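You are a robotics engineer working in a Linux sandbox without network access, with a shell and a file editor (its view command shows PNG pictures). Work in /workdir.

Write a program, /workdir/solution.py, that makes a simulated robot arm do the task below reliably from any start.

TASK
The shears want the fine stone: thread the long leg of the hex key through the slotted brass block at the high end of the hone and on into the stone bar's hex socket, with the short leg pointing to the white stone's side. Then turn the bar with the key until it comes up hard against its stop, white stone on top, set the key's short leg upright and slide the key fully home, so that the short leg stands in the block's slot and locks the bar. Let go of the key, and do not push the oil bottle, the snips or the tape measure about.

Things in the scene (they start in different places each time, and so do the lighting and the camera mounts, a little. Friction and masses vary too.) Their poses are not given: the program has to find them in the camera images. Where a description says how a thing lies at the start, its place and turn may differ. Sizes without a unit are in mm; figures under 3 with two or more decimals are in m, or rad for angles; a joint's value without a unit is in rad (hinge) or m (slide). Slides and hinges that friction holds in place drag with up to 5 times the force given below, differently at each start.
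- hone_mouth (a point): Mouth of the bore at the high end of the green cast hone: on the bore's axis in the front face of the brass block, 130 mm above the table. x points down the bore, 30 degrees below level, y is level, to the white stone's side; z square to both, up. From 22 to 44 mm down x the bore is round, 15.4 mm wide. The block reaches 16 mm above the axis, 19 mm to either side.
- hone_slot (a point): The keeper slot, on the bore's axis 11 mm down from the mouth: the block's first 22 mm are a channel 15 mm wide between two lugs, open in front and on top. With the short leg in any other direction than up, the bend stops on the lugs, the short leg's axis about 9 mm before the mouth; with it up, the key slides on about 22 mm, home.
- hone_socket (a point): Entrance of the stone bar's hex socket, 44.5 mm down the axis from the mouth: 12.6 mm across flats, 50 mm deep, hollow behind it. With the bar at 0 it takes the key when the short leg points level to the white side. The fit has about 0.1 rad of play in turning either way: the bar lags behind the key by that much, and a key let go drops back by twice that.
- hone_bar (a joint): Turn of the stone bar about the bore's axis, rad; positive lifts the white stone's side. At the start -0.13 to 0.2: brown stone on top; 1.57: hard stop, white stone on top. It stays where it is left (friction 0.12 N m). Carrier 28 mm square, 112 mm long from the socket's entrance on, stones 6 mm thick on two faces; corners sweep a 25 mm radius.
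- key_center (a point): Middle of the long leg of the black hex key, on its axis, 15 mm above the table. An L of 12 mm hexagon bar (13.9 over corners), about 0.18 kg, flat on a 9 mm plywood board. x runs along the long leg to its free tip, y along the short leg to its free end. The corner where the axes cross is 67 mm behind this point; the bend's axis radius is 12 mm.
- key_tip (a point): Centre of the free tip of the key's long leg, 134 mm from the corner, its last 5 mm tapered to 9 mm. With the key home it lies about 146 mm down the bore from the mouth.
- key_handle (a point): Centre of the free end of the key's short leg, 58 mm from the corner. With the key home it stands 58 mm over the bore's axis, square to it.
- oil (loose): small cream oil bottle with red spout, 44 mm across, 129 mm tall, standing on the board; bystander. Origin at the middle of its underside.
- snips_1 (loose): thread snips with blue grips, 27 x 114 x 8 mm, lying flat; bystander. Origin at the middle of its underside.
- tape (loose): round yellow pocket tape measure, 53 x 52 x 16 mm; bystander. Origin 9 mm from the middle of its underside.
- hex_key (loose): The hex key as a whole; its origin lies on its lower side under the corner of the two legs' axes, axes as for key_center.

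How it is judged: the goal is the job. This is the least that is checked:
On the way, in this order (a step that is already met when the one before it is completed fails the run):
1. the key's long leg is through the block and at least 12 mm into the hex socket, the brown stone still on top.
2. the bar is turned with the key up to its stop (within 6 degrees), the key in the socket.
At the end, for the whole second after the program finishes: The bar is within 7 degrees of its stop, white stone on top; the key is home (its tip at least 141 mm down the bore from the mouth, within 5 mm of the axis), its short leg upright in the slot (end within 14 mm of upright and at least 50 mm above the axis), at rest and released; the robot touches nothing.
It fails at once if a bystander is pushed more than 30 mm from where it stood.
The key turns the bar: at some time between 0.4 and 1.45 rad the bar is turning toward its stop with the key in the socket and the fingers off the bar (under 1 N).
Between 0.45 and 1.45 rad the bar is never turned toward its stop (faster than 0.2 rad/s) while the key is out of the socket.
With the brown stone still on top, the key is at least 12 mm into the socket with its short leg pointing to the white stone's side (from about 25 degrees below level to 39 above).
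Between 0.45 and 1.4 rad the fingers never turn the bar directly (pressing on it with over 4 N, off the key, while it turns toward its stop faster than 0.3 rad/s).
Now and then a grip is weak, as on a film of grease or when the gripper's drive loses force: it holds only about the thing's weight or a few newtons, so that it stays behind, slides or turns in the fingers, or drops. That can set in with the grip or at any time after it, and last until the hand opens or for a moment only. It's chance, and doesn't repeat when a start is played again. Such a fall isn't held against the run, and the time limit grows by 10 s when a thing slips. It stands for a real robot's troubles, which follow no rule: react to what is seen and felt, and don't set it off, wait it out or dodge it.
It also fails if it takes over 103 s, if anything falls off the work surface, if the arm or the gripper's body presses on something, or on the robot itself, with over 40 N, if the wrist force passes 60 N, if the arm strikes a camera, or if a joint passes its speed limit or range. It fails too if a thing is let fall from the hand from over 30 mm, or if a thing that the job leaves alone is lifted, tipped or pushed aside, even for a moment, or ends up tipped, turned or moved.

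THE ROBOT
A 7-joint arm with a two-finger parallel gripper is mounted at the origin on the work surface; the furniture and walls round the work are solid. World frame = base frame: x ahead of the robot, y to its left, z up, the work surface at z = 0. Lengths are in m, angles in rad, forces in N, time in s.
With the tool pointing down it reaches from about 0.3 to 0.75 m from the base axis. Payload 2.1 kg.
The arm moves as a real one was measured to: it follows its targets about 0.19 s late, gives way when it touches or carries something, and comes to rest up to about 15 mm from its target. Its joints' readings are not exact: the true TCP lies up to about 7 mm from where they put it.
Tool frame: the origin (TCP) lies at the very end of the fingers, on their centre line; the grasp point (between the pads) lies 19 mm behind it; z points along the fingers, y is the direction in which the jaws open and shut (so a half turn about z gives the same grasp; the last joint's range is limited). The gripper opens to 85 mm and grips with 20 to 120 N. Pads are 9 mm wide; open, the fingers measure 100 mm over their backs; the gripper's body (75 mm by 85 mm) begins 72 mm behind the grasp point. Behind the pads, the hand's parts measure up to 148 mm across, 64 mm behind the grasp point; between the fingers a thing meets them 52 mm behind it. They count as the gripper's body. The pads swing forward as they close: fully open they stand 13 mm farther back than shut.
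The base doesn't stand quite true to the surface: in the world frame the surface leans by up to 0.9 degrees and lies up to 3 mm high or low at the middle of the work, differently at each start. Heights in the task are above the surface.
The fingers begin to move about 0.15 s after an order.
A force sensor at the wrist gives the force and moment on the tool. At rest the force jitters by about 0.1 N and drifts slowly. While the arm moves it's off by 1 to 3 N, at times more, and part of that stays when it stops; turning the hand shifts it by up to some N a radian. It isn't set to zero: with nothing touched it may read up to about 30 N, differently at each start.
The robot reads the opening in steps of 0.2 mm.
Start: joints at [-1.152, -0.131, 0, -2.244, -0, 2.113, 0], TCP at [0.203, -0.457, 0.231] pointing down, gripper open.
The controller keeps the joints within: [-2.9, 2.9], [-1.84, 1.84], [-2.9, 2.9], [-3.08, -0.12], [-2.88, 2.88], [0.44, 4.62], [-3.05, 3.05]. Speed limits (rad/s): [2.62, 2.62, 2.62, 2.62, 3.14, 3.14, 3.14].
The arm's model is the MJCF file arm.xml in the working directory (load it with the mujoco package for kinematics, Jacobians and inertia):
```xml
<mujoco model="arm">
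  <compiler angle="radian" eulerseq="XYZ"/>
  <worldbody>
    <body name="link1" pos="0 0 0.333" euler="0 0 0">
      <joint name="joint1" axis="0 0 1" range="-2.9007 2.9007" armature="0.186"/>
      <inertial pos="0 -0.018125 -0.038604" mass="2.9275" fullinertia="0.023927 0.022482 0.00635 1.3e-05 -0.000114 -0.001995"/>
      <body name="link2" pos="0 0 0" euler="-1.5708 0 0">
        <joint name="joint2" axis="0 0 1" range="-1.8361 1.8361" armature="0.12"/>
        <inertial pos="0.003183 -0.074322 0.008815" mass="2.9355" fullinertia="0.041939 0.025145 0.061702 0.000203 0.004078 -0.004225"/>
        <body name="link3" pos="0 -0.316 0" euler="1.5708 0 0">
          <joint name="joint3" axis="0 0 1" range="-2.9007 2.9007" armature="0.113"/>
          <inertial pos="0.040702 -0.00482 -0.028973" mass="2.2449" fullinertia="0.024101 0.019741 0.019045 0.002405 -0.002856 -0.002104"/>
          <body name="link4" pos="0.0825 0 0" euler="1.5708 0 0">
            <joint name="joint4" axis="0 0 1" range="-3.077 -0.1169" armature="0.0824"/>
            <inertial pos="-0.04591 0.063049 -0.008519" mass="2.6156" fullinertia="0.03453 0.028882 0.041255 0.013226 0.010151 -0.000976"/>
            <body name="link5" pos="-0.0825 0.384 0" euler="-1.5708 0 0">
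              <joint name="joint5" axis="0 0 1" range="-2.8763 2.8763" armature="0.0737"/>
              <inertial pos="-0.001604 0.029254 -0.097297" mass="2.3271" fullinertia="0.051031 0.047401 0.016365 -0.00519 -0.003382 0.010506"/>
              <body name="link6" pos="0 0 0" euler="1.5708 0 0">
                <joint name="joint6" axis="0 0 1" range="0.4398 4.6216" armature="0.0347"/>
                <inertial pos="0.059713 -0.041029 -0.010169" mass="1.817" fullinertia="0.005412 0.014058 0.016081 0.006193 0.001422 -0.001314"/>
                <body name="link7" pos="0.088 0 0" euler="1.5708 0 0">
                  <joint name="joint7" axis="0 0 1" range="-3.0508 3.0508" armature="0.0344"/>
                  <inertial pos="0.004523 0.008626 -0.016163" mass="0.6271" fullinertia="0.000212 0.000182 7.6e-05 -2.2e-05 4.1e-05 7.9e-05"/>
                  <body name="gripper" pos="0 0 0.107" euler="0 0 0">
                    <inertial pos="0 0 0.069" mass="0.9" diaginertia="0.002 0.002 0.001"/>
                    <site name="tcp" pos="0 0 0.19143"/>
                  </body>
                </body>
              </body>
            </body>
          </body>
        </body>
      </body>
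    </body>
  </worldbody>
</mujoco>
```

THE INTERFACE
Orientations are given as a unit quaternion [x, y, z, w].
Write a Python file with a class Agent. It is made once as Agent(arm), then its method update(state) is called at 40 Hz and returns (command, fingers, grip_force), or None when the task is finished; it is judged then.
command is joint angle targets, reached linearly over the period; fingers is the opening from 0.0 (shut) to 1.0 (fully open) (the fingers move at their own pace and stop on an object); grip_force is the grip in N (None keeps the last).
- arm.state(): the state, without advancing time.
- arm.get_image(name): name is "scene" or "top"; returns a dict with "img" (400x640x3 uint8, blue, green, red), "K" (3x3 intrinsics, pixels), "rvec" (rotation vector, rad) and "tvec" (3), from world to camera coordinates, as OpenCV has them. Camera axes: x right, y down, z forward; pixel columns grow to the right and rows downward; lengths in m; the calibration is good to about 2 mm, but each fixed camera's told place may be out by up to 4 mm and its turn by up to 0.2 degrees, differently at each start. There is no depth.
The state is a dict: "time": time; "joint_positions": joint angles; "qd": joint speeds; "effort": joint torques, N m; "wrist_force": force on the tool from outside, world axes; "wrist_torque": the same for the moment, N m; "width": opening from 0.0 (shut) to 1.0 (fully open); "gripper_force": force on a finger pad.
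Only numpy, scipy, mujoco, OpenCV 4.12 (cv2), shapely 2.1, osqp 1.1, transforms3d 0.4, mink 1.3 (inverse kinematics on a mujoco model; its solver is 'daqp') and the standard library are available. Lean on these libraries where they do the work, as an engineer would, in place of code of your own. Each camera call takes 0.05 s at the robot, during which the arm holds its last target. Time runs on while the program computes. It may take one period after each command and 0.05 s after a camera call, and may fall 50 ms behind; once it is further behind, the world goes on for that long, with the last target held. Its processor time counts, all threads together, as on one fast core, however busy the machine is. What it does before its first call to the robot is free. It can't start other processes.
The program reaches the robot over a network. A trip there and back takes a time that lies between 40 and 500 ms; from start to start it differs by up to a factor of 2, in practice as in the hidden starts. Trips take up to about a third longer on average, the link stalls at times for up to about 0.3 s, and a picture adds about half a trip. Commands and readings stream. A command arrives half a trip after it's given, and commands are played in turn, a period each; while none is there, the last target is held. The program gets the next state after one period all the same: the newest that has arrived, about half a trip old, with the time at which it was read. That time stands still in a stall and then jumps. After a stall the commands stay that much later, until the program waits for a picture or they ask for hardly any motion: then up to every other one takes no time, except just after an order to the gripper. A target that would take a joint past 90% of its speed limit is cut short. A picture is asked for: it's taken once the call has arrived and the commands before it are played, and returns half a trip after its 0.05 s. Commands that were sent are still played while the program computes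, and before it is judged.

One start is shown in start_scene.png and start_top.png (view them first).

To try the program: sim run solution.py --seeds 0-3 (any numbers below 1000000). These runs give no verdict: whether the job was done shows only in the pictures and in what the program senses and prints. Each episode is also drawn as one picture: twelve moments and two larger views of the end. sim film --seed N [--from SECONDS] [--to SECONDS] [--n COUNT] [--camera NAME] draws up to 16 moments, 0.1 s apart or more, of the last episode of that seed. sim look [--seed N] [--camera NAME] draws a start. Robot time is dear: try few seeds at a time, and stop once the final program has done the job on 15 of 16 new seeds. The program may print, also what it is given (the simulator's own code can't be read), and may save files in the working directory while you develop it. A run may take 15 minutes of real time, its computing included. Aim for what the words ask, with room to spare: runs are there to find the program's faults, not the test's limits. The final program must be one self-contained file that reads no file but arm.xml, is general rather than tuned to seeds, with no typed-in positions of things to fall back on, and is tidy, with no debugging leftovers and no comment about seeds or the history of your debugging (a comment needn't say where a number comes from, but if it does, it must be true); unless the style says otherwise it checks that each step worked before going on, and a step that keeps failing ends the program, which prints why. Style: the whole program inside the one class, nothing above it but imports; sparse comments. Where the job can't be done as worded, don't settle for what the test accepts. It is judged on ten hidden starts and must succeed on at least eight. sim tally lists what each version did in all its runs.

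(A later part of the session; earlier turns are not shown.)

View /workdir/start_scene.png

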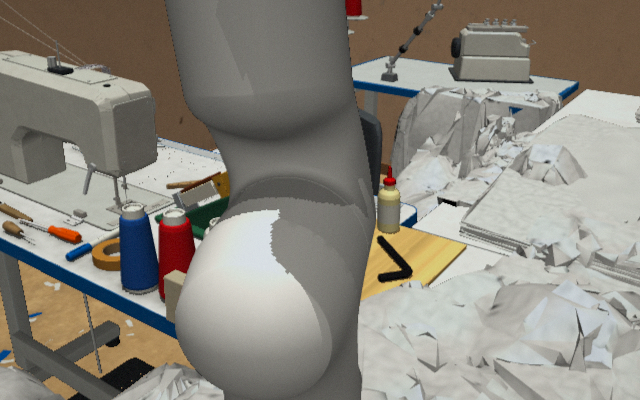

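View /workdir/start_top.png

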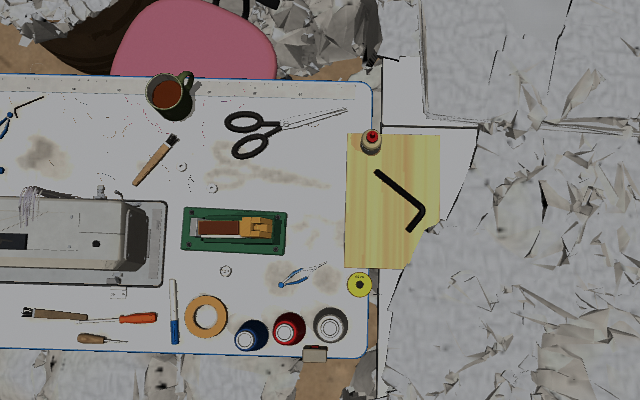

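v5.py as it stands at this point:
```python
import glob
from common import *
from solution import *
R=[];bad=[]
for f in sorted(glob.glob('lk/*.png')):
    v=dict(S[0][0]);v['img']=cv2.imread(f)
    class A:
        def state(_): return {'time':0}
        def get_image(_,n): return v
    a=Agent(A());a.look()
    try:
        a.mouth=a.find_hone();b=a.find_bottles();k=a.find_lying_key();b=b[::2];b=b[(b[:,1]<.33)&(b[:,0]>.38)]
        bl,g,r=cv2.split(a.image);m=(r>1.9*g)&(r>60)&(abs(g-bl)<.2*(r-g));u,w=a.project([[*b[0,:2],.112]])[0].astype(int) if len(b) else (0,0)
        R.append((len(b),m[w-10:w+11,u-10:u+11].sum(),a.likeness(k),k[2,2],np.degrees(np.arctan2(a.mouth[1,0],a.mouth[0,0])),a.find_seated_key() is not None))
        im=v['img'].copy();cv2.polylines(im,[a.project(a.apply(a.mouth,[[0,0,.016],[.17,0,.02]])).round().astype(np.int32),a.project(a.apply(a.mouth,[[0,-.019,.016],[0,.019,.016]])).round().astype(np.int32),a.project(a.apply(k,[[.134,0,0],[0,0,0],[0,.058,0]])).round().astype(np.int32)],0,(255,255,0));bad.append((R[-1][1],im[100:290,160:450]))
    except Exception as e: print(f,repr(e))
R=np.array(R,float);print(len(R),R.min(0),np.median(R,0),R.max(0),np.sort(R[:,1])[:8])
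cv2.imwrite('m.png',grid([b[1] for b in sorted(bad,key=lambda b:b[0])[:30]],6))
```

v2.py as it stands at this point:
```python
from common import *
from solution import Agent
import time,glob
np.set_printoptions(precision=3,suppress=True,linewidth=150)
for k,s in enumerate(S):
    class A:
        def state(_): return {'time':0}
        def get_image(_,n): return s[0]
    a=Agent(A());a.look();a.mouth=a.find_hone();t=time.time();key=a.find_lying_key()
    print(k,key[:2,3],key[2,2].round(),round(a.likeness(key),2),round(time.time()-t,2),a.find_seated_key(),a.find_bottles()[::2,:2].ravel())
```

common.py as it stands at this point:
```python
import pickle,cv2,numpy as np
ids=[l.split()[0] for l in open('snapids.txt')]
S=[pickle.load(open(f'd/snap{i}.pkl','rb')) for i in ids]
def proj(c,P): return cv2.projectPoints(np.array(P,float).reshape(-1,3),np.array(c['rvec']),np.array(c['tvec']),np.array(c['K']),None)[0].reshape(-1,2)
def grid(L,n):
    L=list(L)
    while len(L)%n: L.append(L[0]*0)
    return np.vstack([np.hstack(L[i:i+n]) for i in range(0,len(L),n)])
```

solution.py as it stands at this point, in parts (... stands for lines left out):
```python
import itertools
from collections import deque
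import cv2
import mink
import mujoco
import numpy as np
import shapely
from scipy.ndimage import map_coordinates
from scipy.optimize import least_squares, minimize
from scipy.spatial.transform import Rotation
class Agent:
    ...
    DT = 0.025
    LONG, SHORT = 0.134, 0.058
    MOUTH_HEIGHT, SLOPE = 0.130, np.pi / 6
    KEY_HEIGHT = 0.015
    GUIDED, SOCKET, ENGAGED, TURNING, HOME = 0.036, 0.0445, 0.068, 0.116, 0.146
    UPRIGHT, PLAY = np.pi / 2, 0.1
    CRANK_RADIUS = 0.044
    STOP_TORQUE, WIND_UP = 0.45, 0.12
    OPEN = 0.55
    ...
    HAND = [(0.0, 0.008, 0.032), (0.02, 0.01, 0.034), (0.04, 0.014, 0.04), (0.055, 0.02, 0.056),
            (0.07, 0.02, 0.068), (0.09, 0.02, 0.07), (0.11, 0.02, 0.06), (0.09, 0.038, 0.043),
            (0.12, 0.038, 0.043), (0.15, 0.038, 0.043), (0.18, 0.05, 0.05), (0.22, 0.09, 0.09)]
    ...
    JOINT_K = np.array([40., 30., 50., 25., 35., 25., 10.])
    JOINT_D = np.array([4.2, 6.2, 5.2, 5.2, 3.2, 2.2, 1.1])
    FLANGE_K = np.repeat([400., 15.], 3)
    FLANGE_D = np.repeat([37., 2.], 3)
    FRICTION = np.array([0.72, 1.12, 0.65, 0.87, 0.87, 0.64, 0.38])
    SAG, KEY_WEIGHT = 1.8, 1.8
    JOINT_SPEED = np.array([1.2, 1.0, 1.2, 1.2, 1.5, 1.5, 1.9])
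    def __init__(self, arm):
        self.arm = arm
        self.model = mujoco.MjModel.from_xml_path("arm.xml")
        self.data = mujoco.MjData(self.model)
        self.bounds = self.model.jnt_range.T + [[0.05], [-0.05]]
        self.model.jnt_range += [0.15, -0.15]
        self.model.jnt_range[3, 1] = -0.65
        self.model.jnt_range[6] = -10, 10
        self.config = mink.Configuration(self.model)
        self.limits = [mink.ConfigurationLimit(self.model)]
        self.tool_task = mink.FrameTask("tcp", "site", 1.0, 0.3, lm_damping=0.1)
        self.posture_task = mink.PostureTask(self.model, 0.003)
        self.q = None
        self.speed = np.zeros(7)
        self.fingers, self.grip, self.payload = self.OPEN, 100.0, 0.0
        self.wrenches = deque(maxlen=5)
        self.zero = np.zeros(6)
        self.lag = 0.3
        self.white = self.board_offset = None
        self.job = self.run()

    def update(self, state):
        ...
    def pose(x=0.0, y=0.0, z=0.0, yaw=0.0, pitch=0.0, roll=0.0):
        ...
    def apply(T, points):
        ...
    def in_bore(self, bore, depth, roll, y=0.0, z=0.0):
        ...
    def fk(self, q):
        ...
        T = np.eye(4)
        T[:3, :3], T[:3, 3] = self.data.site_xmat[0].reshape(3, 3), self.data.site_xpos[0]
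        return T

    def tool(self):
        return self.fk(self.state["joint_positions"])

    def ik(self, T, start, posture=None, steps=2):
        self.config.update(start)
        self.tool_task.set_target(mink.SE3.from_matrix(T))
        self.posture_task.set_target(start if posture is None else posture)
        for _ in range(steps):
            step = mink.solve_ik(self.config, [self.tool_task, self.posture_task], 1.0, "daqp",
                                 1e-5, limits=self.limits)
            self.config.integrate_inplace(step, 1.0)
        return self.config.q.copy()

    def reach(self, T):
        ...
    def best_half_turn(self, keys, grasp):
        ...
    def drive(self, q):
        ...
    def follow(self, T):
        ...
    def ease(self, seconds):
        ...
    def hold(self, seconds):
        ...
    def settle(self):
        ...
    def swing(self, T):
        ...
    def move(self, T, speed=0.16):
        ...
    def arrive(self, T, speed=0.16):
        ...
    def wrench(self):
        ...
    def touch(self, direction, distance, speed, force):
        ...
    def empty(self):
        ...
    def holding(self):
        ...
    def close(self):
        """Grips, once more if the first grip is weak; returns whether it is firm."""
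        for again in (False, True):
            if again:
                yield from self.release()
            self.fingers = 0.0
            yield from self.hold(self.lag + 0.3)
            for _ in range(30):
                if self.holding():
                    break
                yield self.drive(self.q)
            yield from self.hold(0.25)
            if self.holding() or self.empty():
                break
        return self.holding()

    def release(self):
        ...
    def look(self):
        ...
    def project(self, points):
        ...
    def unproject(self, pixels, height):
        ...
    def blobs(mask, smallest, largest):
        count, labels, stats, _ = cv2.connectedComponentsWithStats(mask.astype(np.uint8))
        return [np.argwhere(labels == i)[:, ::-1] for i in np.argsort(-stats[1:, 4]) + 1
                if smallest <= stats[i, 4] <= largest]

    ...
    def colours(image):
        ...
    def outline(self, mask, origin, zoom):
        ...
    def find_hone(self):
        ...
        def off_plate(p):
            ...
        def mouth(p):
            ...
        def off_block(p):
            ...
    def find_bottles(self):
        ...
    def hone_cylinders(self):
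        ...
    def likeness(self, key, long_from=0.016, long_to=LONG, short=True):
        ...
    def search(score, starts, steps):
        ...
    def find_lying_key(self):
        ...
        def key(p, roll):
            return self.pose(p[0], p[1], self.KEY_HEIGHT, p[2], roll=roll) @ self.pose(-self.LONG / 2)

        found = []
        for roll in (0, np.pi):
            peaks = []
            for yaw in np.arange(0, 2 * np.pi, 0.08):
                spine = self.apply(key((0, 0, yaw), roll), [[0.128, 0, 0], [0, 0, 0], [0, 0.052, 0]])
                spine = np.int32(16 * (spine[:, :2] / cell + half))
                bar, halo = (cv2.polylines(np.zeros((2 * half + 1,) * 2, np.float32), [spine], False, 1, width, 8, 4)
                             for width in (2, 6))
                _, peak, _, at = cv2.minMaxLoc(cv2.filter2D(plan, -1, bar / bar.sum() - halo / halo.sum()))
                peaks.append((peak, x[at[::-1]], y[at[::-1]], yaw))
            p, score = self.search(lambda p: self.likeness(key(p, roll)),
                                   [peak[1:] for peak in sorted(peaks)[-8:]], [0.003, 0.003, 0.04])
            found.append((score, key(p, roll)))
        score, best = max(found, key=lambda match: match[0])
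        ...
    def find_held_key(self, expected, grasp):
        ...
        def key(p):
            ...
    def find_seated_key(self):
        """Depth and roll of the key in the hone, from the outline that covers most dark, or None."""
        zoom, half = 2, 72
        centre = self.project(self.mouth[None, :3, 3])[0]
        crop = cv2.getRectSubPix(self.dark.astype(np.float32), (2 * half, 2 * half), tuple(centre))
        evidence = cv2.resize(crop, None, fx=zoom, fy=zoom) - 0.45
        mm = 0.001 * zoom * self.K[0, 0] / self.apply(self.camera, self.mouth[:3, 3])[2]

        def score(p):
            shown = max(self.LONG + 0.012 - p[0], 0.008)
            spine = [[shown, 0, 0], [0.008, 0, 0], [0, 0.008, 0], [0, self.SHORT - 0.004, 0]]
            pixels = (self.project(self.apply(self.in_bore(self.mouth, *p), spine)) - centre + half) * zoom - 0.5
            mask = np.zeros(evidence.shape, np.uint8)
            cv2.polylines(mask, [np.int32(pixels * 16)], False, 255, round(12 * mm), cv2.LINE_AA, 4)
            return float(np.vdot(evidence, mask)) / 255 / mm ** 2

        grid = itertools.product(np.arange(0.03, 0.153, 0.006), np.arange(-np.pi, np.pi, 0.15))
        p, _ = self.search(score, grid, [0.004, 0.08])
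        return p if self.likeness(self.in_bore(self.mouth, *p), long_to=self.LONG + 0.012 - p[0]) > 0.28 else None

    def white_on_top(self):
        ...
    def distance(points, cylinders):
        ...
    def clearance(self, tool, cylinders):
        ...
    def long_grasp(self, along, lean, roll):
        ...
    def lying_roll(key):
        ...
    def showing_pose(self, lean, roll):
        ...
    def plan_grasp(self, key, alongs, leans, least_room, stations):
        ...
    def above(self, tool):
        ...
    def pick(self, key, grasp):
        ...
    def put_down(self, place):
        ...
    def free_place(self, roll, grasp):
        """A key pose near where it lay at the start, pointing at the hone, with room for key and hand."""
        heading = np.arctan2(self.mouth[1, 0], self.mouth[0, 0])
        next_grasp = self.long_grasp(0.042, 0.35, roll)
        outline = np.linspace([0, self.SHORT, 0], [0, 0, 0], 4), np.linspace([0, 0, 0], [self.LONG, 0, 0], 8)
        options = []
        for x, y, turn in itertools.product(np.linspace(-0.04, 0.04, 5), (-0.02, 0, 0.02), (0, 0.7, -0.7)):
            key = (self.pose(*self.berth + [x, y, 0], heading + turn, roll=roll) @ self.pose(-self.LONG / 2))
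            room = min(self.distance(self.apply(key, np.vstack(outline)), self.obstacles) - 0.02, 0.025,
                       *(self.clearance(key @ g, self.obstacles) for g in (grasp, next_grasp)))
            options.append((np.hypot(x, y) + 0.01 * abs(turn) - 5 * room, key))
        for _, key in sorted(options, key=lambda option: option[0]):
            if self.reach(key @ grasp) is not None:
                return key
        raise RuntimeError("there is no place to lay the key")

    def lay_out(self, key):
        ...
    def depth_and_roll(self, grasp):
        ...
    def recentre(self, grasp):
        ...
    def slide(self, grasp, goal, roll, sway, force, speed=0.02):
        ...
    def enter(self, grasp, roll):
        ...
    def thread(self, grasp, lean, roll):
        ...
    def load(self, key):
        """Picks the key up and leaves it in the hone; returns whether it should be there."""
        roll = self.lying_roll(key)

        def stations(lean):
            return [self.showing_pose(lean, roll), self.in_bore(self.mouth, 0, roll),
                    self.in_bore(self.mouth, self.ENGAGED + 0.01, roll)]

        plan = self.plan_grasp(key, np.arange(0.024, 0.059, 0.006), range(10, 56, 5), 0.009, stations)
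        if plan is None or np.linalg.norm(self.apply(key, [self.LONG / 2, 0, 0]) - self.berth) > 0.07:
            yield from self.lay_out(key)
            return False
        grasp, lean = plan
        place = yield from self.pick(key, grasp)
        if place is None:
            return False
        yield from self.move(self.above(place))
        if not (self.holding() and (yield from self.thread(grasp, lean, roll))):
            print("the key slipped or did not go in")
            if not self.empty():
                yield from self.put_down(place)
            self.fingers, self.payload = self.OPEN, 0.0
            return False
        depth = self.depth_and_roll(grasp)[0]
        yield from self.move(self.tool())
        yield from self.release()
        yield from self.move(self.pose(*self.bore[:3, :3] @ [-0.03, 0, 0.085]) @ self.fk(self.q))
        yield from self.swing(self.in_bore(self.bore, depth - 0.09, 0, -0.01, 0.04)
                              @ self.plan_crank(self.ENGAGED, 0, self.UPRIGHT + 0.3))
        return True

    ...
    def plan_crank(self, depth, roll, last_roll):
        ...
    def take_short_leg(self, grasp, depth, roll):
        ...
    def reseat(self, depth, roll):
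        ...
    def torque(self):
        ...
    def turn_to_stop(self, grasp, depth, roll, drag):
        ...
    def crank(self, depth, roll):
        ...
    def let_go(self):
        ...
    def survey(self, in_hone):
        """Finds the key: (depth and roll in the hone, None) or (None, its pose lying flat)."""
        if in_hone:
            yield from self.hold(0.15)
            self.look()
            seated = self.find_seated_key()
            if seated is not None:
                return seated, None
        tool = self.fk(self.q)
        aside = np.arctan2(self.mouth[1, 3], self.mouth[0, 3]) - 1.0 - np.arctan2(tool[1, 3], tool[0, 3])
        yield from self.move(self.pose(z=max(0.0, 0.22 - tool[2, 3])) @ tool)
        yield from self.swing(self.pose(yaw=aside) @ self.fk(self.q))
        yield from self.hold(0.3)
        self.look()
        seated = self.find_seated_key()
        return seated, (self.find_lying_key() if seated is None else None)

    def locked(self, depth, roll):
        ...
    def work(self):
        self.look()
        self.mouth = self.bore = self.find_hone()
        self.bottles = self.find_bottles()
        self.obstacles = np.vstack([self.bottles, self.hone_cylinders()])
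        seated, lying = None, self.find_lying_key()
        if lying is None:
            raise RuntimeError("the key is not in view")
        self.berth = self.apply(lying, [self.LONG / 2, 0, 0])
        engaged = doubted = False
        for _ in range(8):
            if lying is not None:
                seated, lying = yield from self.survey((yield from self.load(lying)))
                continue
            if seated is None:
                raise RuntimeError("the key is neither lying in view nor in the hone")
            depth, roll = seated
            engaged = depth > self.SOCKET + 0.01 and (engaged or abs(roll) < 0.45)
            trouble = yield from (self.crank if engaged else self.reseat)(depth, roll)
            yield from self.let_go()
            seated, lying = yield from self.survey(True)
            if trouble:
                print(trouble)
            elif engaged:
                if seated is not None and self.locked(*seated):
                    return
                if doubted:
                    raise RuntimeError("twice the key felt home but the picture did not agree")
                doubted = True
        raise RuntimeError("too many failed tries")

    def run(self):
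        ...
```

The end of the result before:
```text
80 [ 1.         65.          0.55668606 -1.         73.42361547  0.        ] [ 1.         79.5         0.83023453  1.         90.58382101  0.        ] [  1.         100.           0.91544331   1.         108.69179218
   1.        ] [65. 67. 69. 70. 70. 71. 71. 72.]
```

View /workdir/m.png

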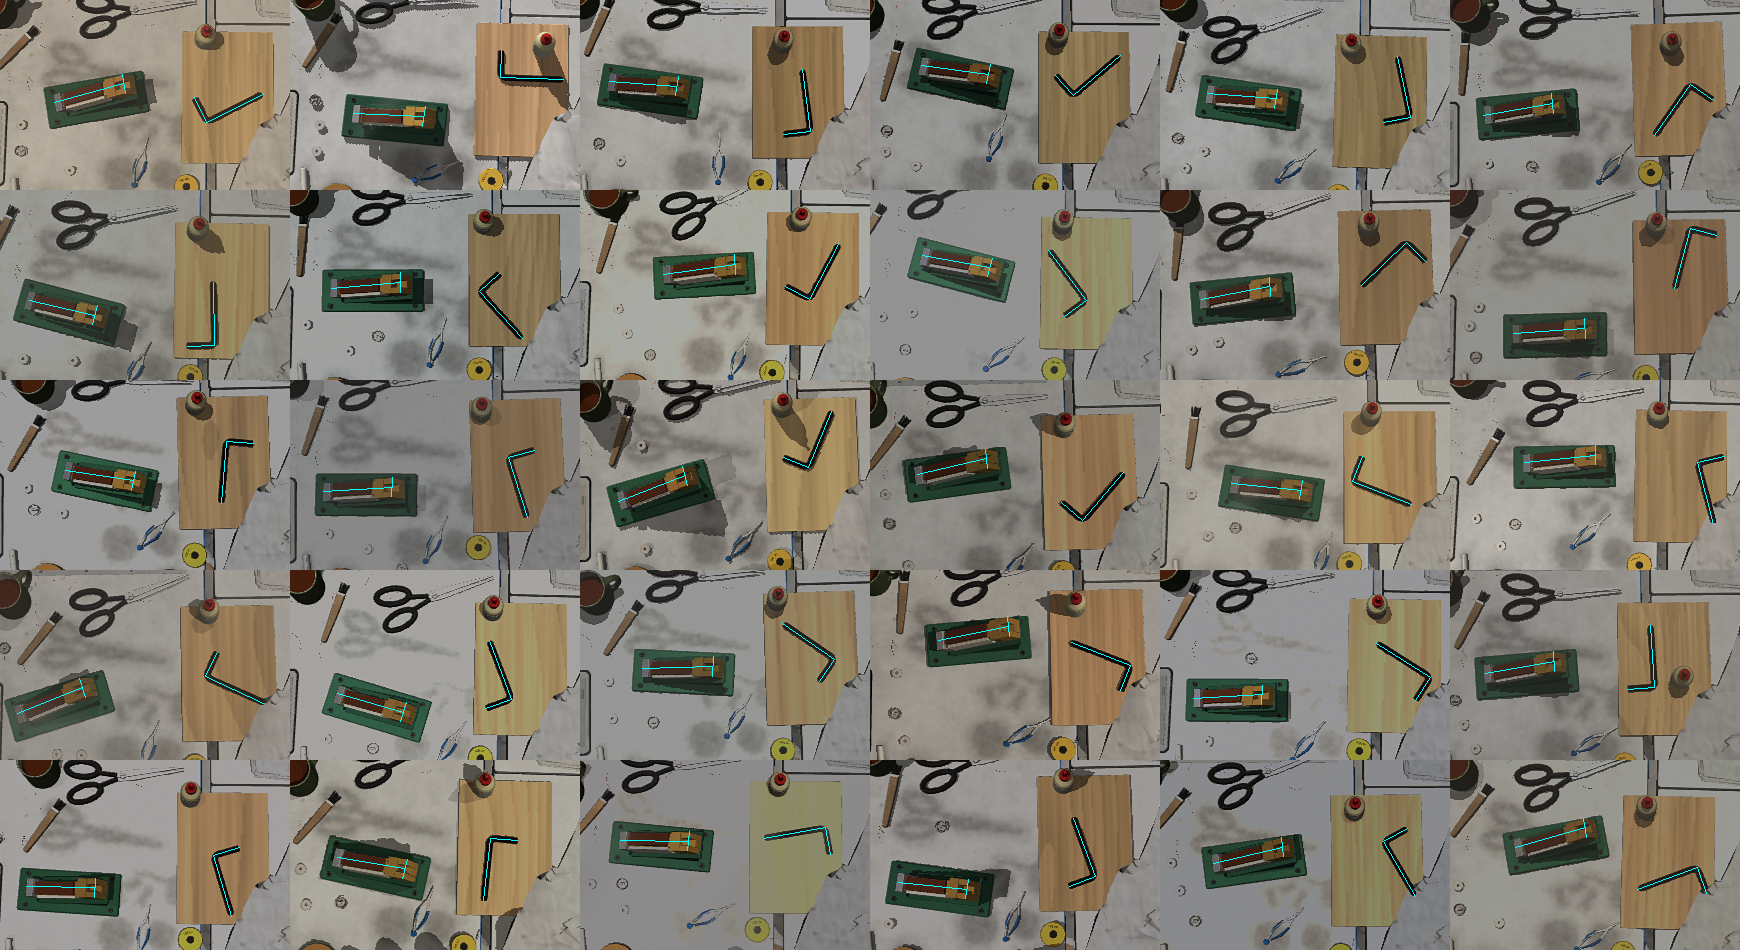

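```bash
cd /workdir; cat >> v5.py <<'E'
F=sorted(glob.glob('lk/*.png'));o=[]
for i in range(len(R)):
    if R[i,3]<0 or R[i,5] or R[i,2]<.68:
        v=dict(S[0][0]);v['img']=cv2.imread(F[i]);a=Agent(A());a.look();a.mouth=a.find_hone();p=a.find_seated_key()
        print(F[i],R[i],p,p is not None and a.likeness(a.in_bore(a.mouth,*p),long_to=.146-p[0]));o.append(cv2.resize(np.hstack([bad[i][1],np.dstack([np.clip(a.dark*255,0,255).astype(np.uint8)]*3)[100:290,160:450]]),None,fx=1.5,fy=1.5))
cv2.imwrite('m.png',grid(o,2))
E
python v5.py
```

View /workdir/m.png

```text
80 [ 1.         65.          0.55668606 -1.         73.42361547  0.        ] [ 1.         79.5         0.83023453  1.         90.58382101  0.        ] [  1.         100.           0.91544331   1.         108.69179218
   1.        ] [65. 67. 69. 70. 70. 71. 71. 72.]
lk/301.png [  1.          74.           0.68320739   1.         106.44930385
   1.        ] [0.12685722 1.45635237] 0.45852388945019223
lk/304.png [ 1.         76.          0.79789784  1.         95.10268549  1.        ] [0.12629979 1.49909643] 0.30306111302688477
lk/323.png [ 1.         69.          0.86548944  1.         81.90628778  1.        ] [0.12153089 1.50010519] 0.33206794877988466
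lk/333.png [  1.          65.           0.76405121   1.         100.28946624
   1.        ] [ 0.15803709 -2.11508127] 0.2950706725770881
lk/340.png [ 1.         80.          0.55668606 -1.         94.97888192  0.        ] None False
lk/356.png [  1.          81.           0.7878895    1.         101.83177317
   1.        ] [0.12368953 1.43767854] 0.31266875733416183
lk/359.png [  1.         100.           0.68223594   1.         107.21275343
   1.        ] [0.12732971 1.38796301] 0.4188613495876085
lk/367.png [  1.          88.           0.65553511   1.         104.50951198
   0.        ] None False
lk/379.png [ 1.         78.          0.65559354  1.         87.66799985  0.        ] None False
```

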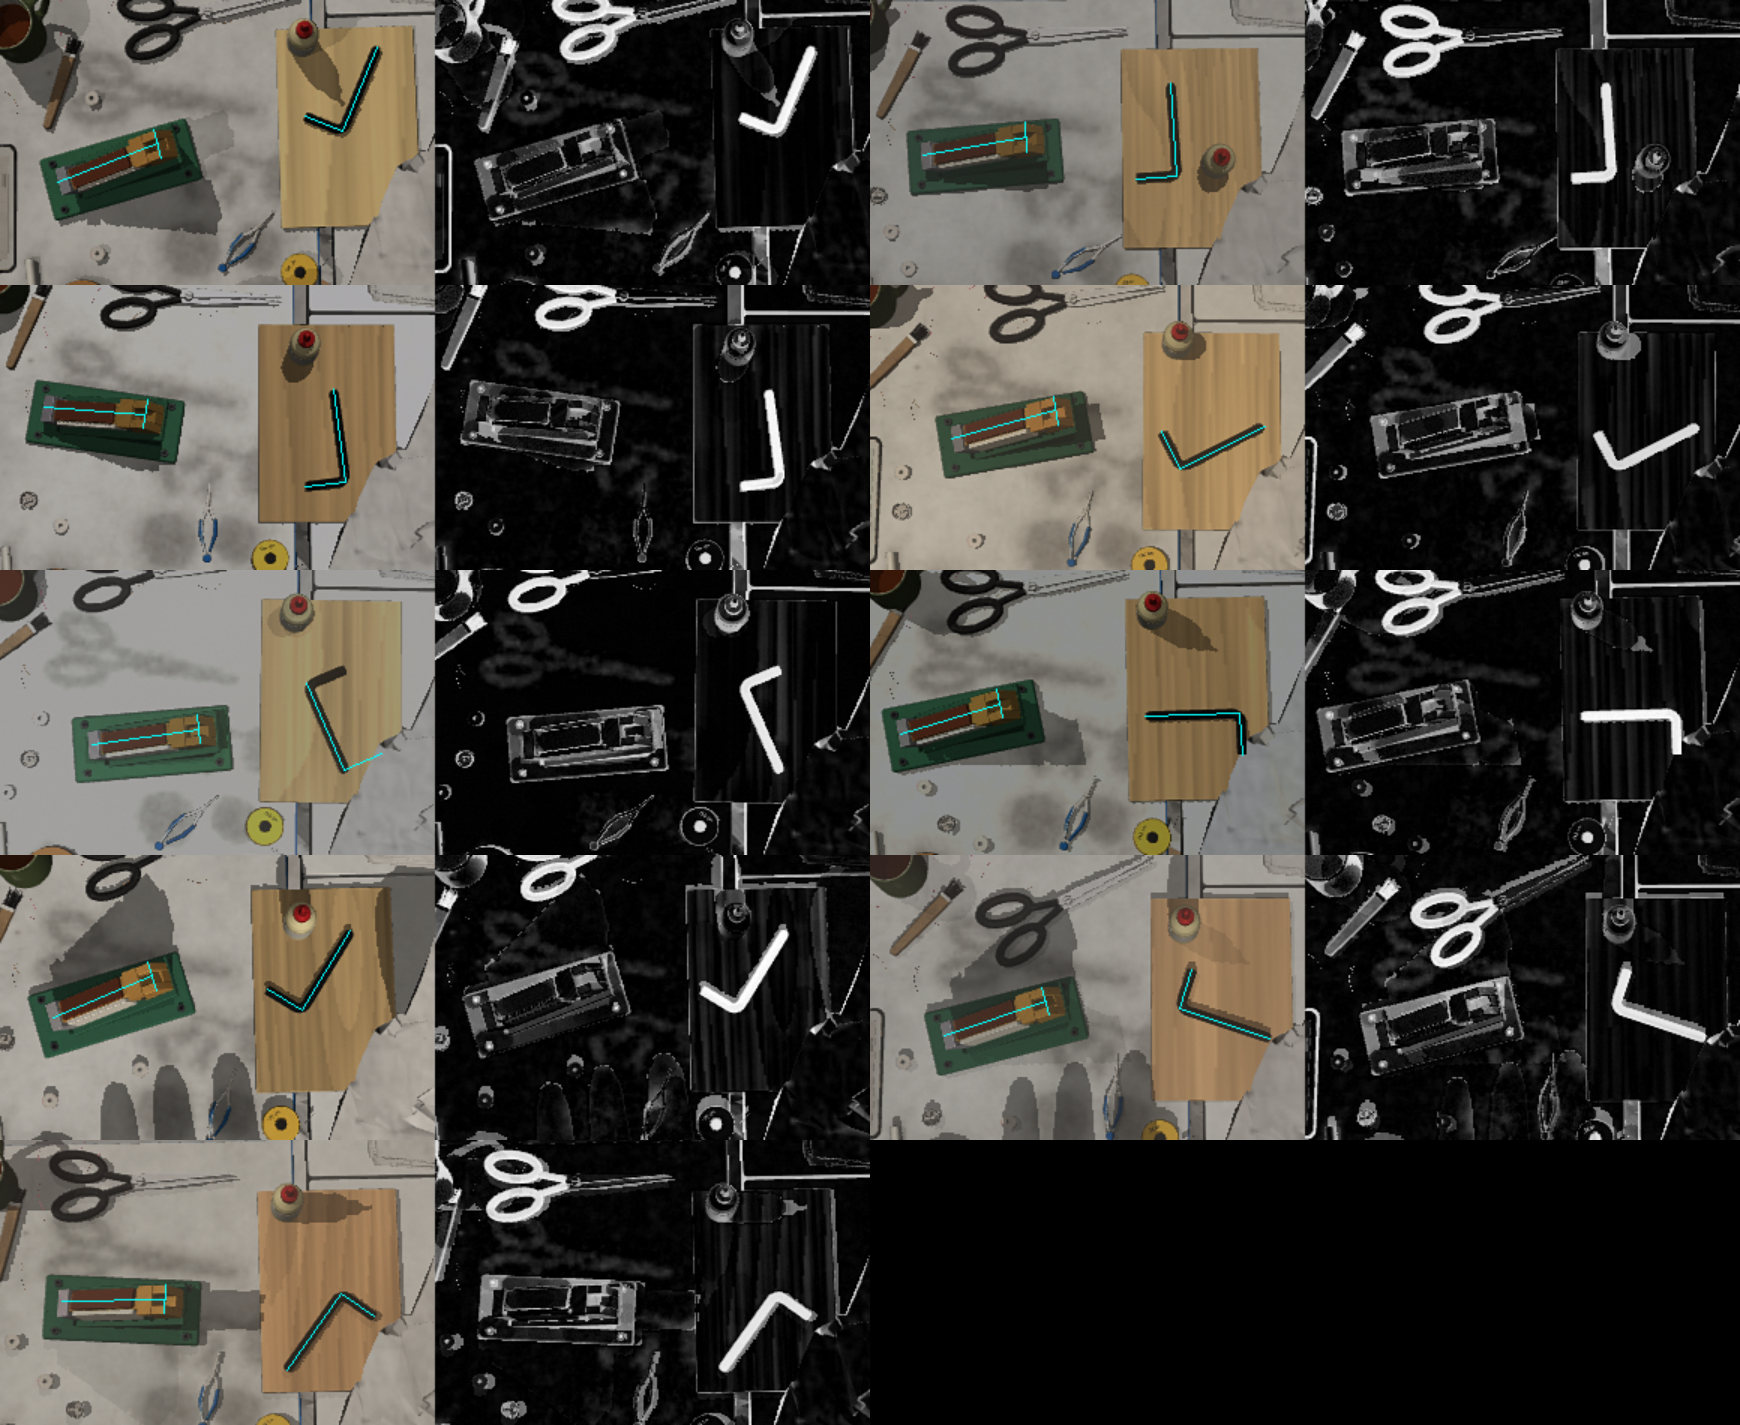

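```bash
cd /workdir; python - <<'E'
s=open('solution.py').read()
def rep(a,b):
    global s
    assert s.count(a)==1,a
    s=s.replace(a,b)
rep('''            p, score = self.search(lambda p: self.likeness(key(p, roll)),
                                   [peak[1:] for peak in sorted(peaks)[-8:]], [0.003, 0.003, 0.04])
            found.append((score, key(p, roll)))
''','''            for _, *start in sorted(peaks)[-5:]:
                p, score = self.search(lambda p: self.likeness(key(p, roll)), [start], [0.003, 0.003, 0.04])
                found.append((score, key(p, roll)))
''')
rep('''        return p if self.likeness(self.in_bore(self.mouth, *p), long_to=self.LONG + 0.012 - p[0]) > 0.28 else None
''','''        return p if self.seated_likeness(*p) > 0.28 else None

    def seated_likeness(self, depth, roll):
        return self.likeness(self.in_bore(self.mouth, depth, roll), long_to=self.LONG + 0.012 - depth)
''')
rep('''        seated = self.find_seated_key()
        return seated, (self.find_lying_key() if seated is None else None)
''','''        seated, lying = self.find_seated_key(), self.find_lying_key()
        if lying is None or (seated is not None and self.seated_likeness(*seated) > self.likeness(lying)):
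            return seated, None
        return None, lying
''')
rep('''            yield from self.let_go()
            seated, lying = yield from self.survey(True)
''','''            in_hone = not self.empty()
            yield from self.let_go()
            seated, lying = yield from self.survey(in_hone)
''')
rep("def ik(self, T, start, posture=None, steps=2)","def ik(self, T, start, steps=2)")
rep("start if posture is None else posture","start")
rep("count, labels, stats, _ =","_, labels, stats, _ =")
rep("key = (self.pose(*self.berth + [x, y, 0], heading + turn, roll=roll) @ self.pose(-self.LONG / 2))","key = self.pose(*self.berth + [x, y, 0], heading + turn, roll=roll) @ self.pose(-self.LONG / 2)")
rep("        self.model.jnt_range += [0.15, -0.15]\n","        # For IK: keep off the limits and the stretched elbow; the last joint is wrapped afterwards.\n        self.model.jnt_range += [0.15, -0.15]\n")
rep("            yield from self.lay_out(key)\n","            print(\"laying the key out in the open first\")\n            yield from self.lay_out(key)\n")
rep('''            if self.holding() or self.empty():
                break
''','''            if self.holding() or self.empty():
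                break
            print("the grip is weak")
''')
open('solution.py','w').write(s)
E
python v5.py | grep -v '^ ' | cut -c1-110; python v2.py | cut -c1-40 | tr '\n' ';'
```

```text
80 [ 1.         65.          0.65556393  1.         73.42361547  0.        ] [ 1.         79.5         0.83023
lk/301.png [  1.          74.           0.68322773   1.         106.44930385
lk/304.png [ 1.         76.          0.79793896  1.         95.10268549  1.        ] [0.12629979 1.49909643] 0
lk/323.png [ 1.         69.          0.8655498   1.         81.90628778  1.        ] [0.12153089 1.50010519] 0
lk/333.png [  1.          65.           0.76405121   1.         100.28946624
lk/356.png [  1.          81.           0.78805329   1.         101.83177317
lk/359.png [  1.         100.           0.68223594   1.         107.21275343
lk/367.png [  1.          88.           0.65556393   1.         104.50951198
lk/379.png [ 1.         78.          0.65580941  1.         87.66799985  0.        ] None False
0 [0.55  0.175] 1.0 0.9 0.36 None [0.262;1 [0.582 0.16 ] 1.0 0.85 0.36 None [0.25;2 [0.586 0.237] 1.0 0.86 0.34 None [0.26;3 [0.529 0.138] 1.0 0.89 0.35 None [0.25;4 [0.499 0.238] 1.0 0.89 0.35 None [0.25;5 [0.602 0.147] 1.0 0.89 0.36 None [0.25;6 [0.568 0.288] 1.0 0.8 0.37 None [0.262;7 [0.511 0.291] 1.0 0.92 0.37 None [0.25;8 [0.477 0.165] 1.0 0.91 0.37 None [0.25;9 [0.612 0.217] 1.0 0.87 0.35 None [0.26;10 [0.438 0.201] 1.0 0.84 0.33 None [0.2;11 [0.588 0.159] 1.0 0.76 0.34 [0.125 1.;12 [0.548 0.146] 1.0 0.9 0.35 None [0.25;13 [0.53  0.284] 1.0 0.85 0.35 None [0.2;14 [0.55  0.258] 1.0 0.88 0.35 None [0.2;15 [0.509 0.168] 1.0 0.86 0.36 None [0.2;16 [0.612 0.205] 1.0 0.87 0.35 None [0.2;17 [0.459 0.268] 1.0 0.84 0.35 None [0.2;18 [0.46  0.135] 1.0 0.88 0.36 None [0.2;19 [0.523 0.128] 1.0 0.9 0.35 None [0.25;20 [0.519 0.21 ] 1.0 0.65 0.36 None [0.6;21 [0.535 0.184] 1.0 0.81 0.35 None [0.2;22 [0.515 0.178] 1.0 0.92 0.35 None [0.2;23 [0.509 0.265] 1.0 0.76 0.36 None [0.2;
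```

```bash
cd /workdir; sim run solution.py --seeds 200-207 | tee final.log | grep -v -e drawn -e printed | cut -c1-170
```

```text
seed 200: ran (48.27 s, 0.53 s of it while the program computed)
  peaks (forces smoothed over 0.04 s; joint_speed as a share of its limit): {'wrist_N': 16.68, 'joint_speed': 0.61}
    done: white stone on top, key home
seed 201: ran (43.97 s, 0.57 s of it while the program computed)
  peaks (forces smoothed over 0.04 s; joint_speed as a share of its limit): {'wrist_N': 15.82, 'joint_speed': 0.61}
    done: white stone on top, key home
seed 202: ran (46.56 s, 0.54 s of it while the program computed)
  peaks (forces smoothed over 0.04 s; joint_speed as a share of its limit): {'wrist_N': 15.56, 'joint_speed': 0.61}
    the grip is weak
    done: white stone on top, key home
seed 203: ran (43.88 s, 0.57 s of it while the program computed)
  peaks (forces smoothed over 0.04 s; joint_speed as a share of its limit): {'wrist_N': 16.56, 'joint_speed': 0.5}
    done: white stone on top, key home
seed 204: ran (42.86 s, 0.56 s of it while the program computed)
  peaks (forces smoothed over 0.04 s; joint_speed as a share of its limit): {'wrist_N': 16.38, 'joint_speed': 0.59}
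    the grip is weak
    done: white stone on top, key home
seed 205: ran (44.58 s, 0.56 s of it while the program computed)
  peaks (forces smoothed over 0.04 s; joint_speed as a share of its limit): {'wrist_N': 19.74, 'joint_speed': 0.47}
    the grip is weak
    done: white stone on top, key home
seed 206: ran (47.43 s, 0.67 s of it while the program computed)
  peaks (forces smoothed over 0.04 s; joint_speed as a share of its limit): {'wrist_N': 16.82, 'joint_speed': 0.56}
    the grip gave way or the bar's stop was not felt
    done: white stone on top, key home
seed 207: ran (41.92 s, 0.57 s of it while the program computed)
  peaks (forces smoothed over 0.04 s; joint_speed as a share of its limit): {'wrist_N': 18.32, 'joint_speed': 0.47}
    the grip is weak
    done: white stone on top, key home
8 run
```

```bash
cd /workdir; sim run solution.py --seeds 208-215 | tee -a final.log | grep -v -e drawn -e printed | cut -c1-170
python - <<'E'
import cv2,glob,numpy as np,subprocess
from common import grid
o=[]
for s in range(200,216):
    f=subprocess.run(f'sim film --seed {s} --from 0 --to 200 --n 2 --camera top',shell=True,capture_output=True,text=True).stdout.split()[-1]
    im=cv2.imread(f);e=cv2.imread(glob.glob(f'pics/film_*_{s}.png')[0])[675:,:600]
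    h,w=im.shape[:2];print(im.shape,end='');a=cv2.resize(im[:,:w//2],(600,450))
    o.append(np.hstack([a[100:400,120:420],e[100:400,120:420]]))
cv2.imwrite('m.png',grid(o,3))
E
```

View /workdir/m.png

```text
seed 208: ran (42.81 s, 0.54 s of it while the program computed)
  peaks (forces smoothed over 0.04 s; joint_speed as a share of its limit): {'wrist_N': 17.71, 'joint_speed': 0.54}
    done: white stone on top, key home
seed 209: ran (45.32 s, 0.57 s of it while the program computed)
  peaks (forces smoothed over 0.04 s; joint_speed as a share of its limit): {'wrist_N': 16.59, 'joint_speed': 0.6}
    done: white stone on top, key home
seed 210: ran (45.64 s, 0.59 s of it while the program computed)
  peaks (forces smoothed over 0.04 s; joint_speed as a share of its limit): {'wrist_N': 15.81, 'joint_speed': 0.6}
    done: white stone on top, key home
seed 211: ran (45.17 s, 0.54 s of it while the program computed)
  peaks (forces smoothed over 0.04 s; joint_speed as a share of its limit): {'wrist_N': 18.09, 'joint_speed': 0.52}
    done: white stone on top, key home
seed 212: ran (44.76 s, 0.57 s of it while the program computed)
  peaks (forces smoothed over 0.04 s; joint_speed as a share of its limit): {'wrist_N': 17.48, 'joint_speed': 0.6}
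    done: white stone on top, key home
seed 213: ran (41.51 s, 0.57 s of it while the program computed)
  peaks (forces smoothed over 0.04 s; joint_speed as a share of its limit): {'wrist_N': 17.38, 'joint_speed': 0.52}
    done: white stone on top, key home
seed 214: ran (43.11 s, 0.57 s of it while the program computed)
  peaks (forces smoothed over 0.04 s; joint_speed as a share of its limit): {'wrist_N': 15.23, 'joint_speed': 0.47}
    the grip is weak
    the grip is weak
    done: white stone on top, key home
seed 215: ran (44.4 s, 0.57 s of it while the program computed)
  peaks (forces smoothed over 0.04 s; joint_speed as a share of its limit): {'wrist_N': 15.35, 'joint_speed': 0.61}
    done: white stone on top, key home
8 run
(450, 1200, 3)(450, 1200, 3)(450, 1200, 3)(450, 1200, 3)(450, 1200, 3)(450, 1200, 3)(450, 1200, 3)(450, 1200, 3)(450, 1200, 3)(450, 1200, 3)(450, 1200, 3)(450, 1200, 3)(450, 1200, 3)(450, 1200, 3)(450, 1200, 3)(450, 1200, 3)
```

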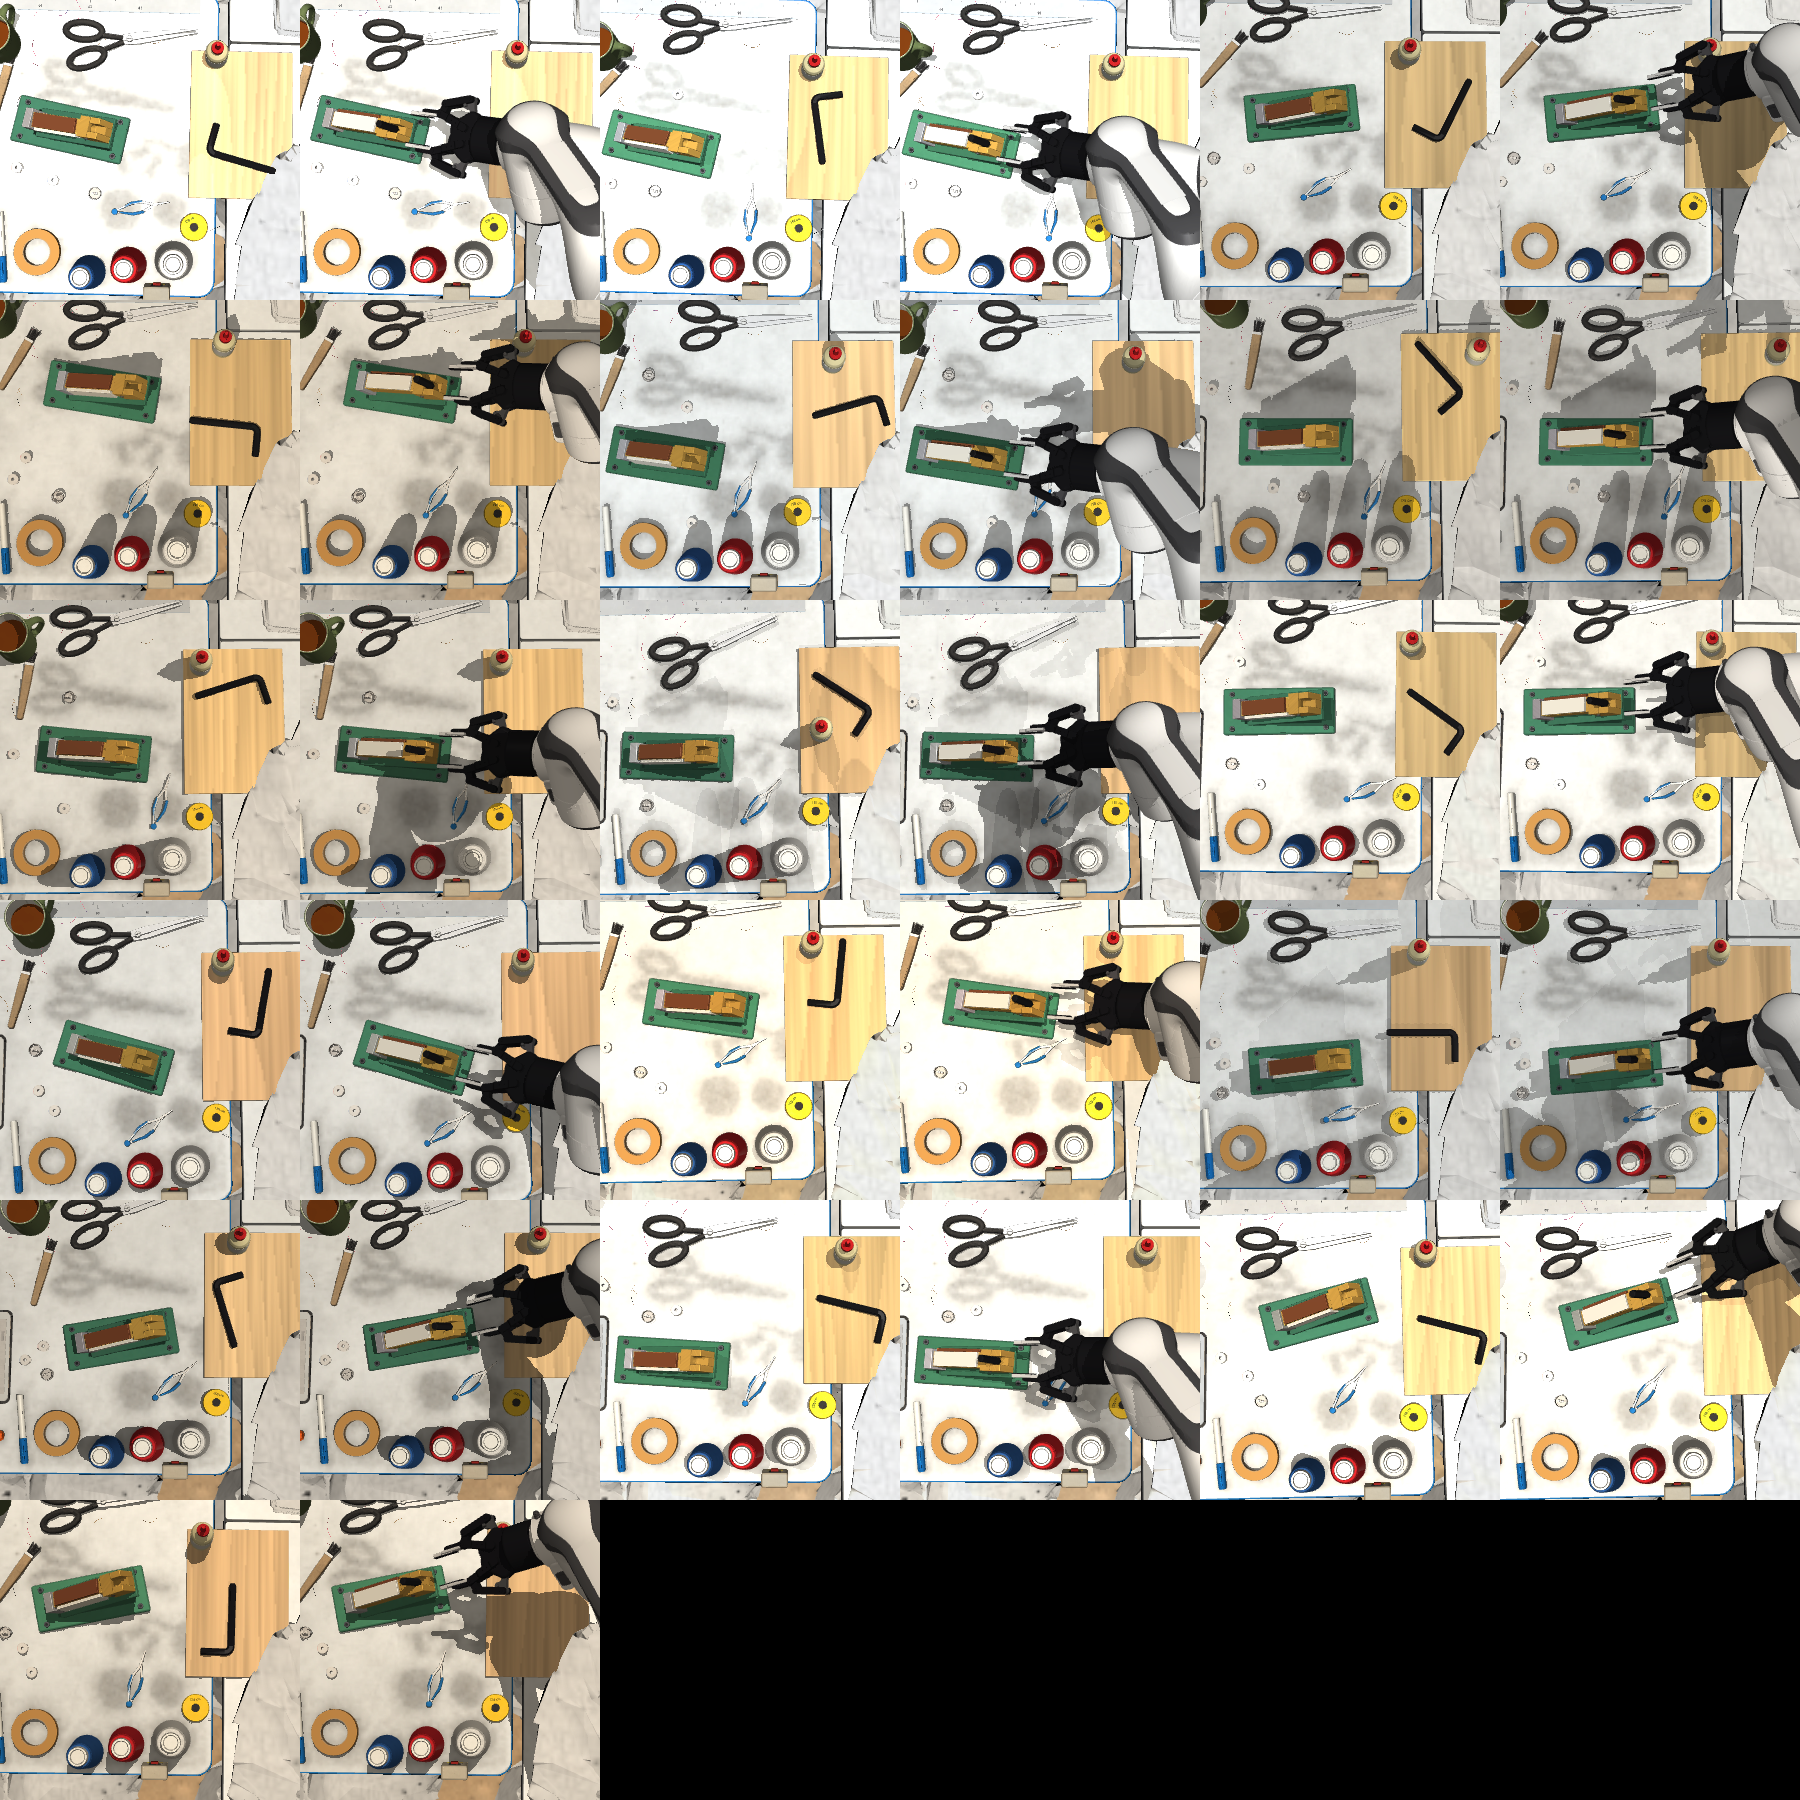

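```bash
cd /workdir; python - <<'E'
import cv2,numpy as np,subprocess
o=[]
for s,t in((207,22),(214,22)):
    f=subprocess.run(f'sim film --seed {s} --from {t} --to 60 --n 12 --camera top',shell=True,capture_output=True,text=True).stdout.split()[-1];o.append(cv2.imread(f))
cv2.imwrite('m.png',np.vstack(o))
E
sim tally | tail -30; grep -n -i -e seed -e debug solution.py
```

View /workdir/m.png

```text
versions 1-3: 27 runs
version 4, dev.py: 1 runs, on seeds 1; peak wrist force 7 N, highest fall 25 mm, largest shift of a thing to be left alone 1 mm
version 5, dev.py: 1 runs, on seeds 1; peak wrist force 6 N, highest fall 0 mm, largest shift of a thing to be left alone 1 mm
version 6, dev.py: 1 runs, on seeds 1; peak wrist force 15 N, highest fall 0 mm, largest shift of a thing to be left alone 1 mm
version 7, dev.py: 4 runs, on seeds 2-5; peak wrist force 20 N, highest fall 1 mm, largest shift of a thing to be left alone 1 mm
version 8, dev.py: 2 runs, on seeds 6-7; peak wrist force 8 N, highest fall 118 mm, largest shift of a thing to be left alone 1 mm
version 9, dev.py: 2 runs, on seeds 6-7; peak wrist force 17 N, highest fall 118 mm, largest shift of a thing to be left alone 1 mm
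version 10, dev.py: 8 runs, on seeds 8-11,14,16-17,20; peak wrist force 19 N, highest fall 2 mm, largest shift of a thing to be left alone 1 mm
version 11, dev.py: 1 runs, on seeds 9; peak wrist force 16 N, highest fall 1 mm, largest shift of a thing to be left alone 1 mm
version 12, dev.py: 1 runs, on seeds 5; peak wrist force 18 N, highest fall 0 mm, largest shift of a thing to be left alone 1 mm
version 13, dev.py: 2 runs, on seeds 12-13; peak wrist force 16 N, highest fall 125 mm, largest shift of a thing to be left alone 1 mm
version 14, solution.py: 8 runs, on seeds 100-107; peak wrist force 18 N, highest fall 3 mm, largest shift of a thing to be left alone 1 mm
version 15, solution.py as it stands: 16 runs, on seeds 200-215; peak wrist force 20 N, highest fall 2 mm, largest shift of a thing to be left alone 1 mm
```

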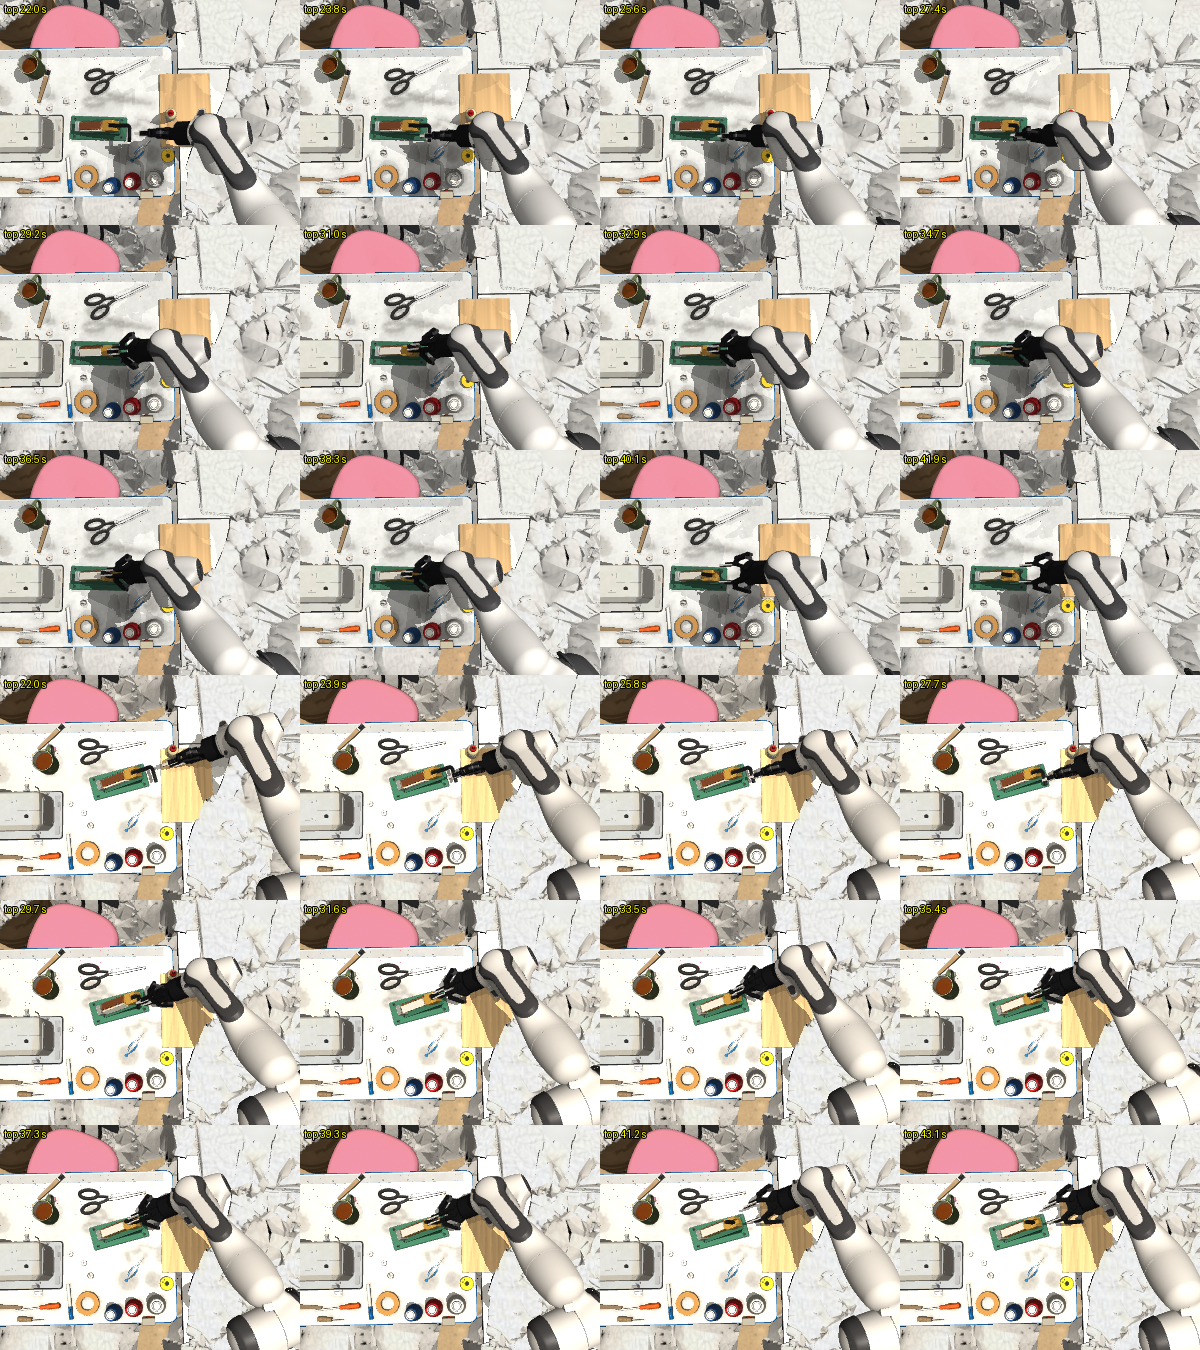

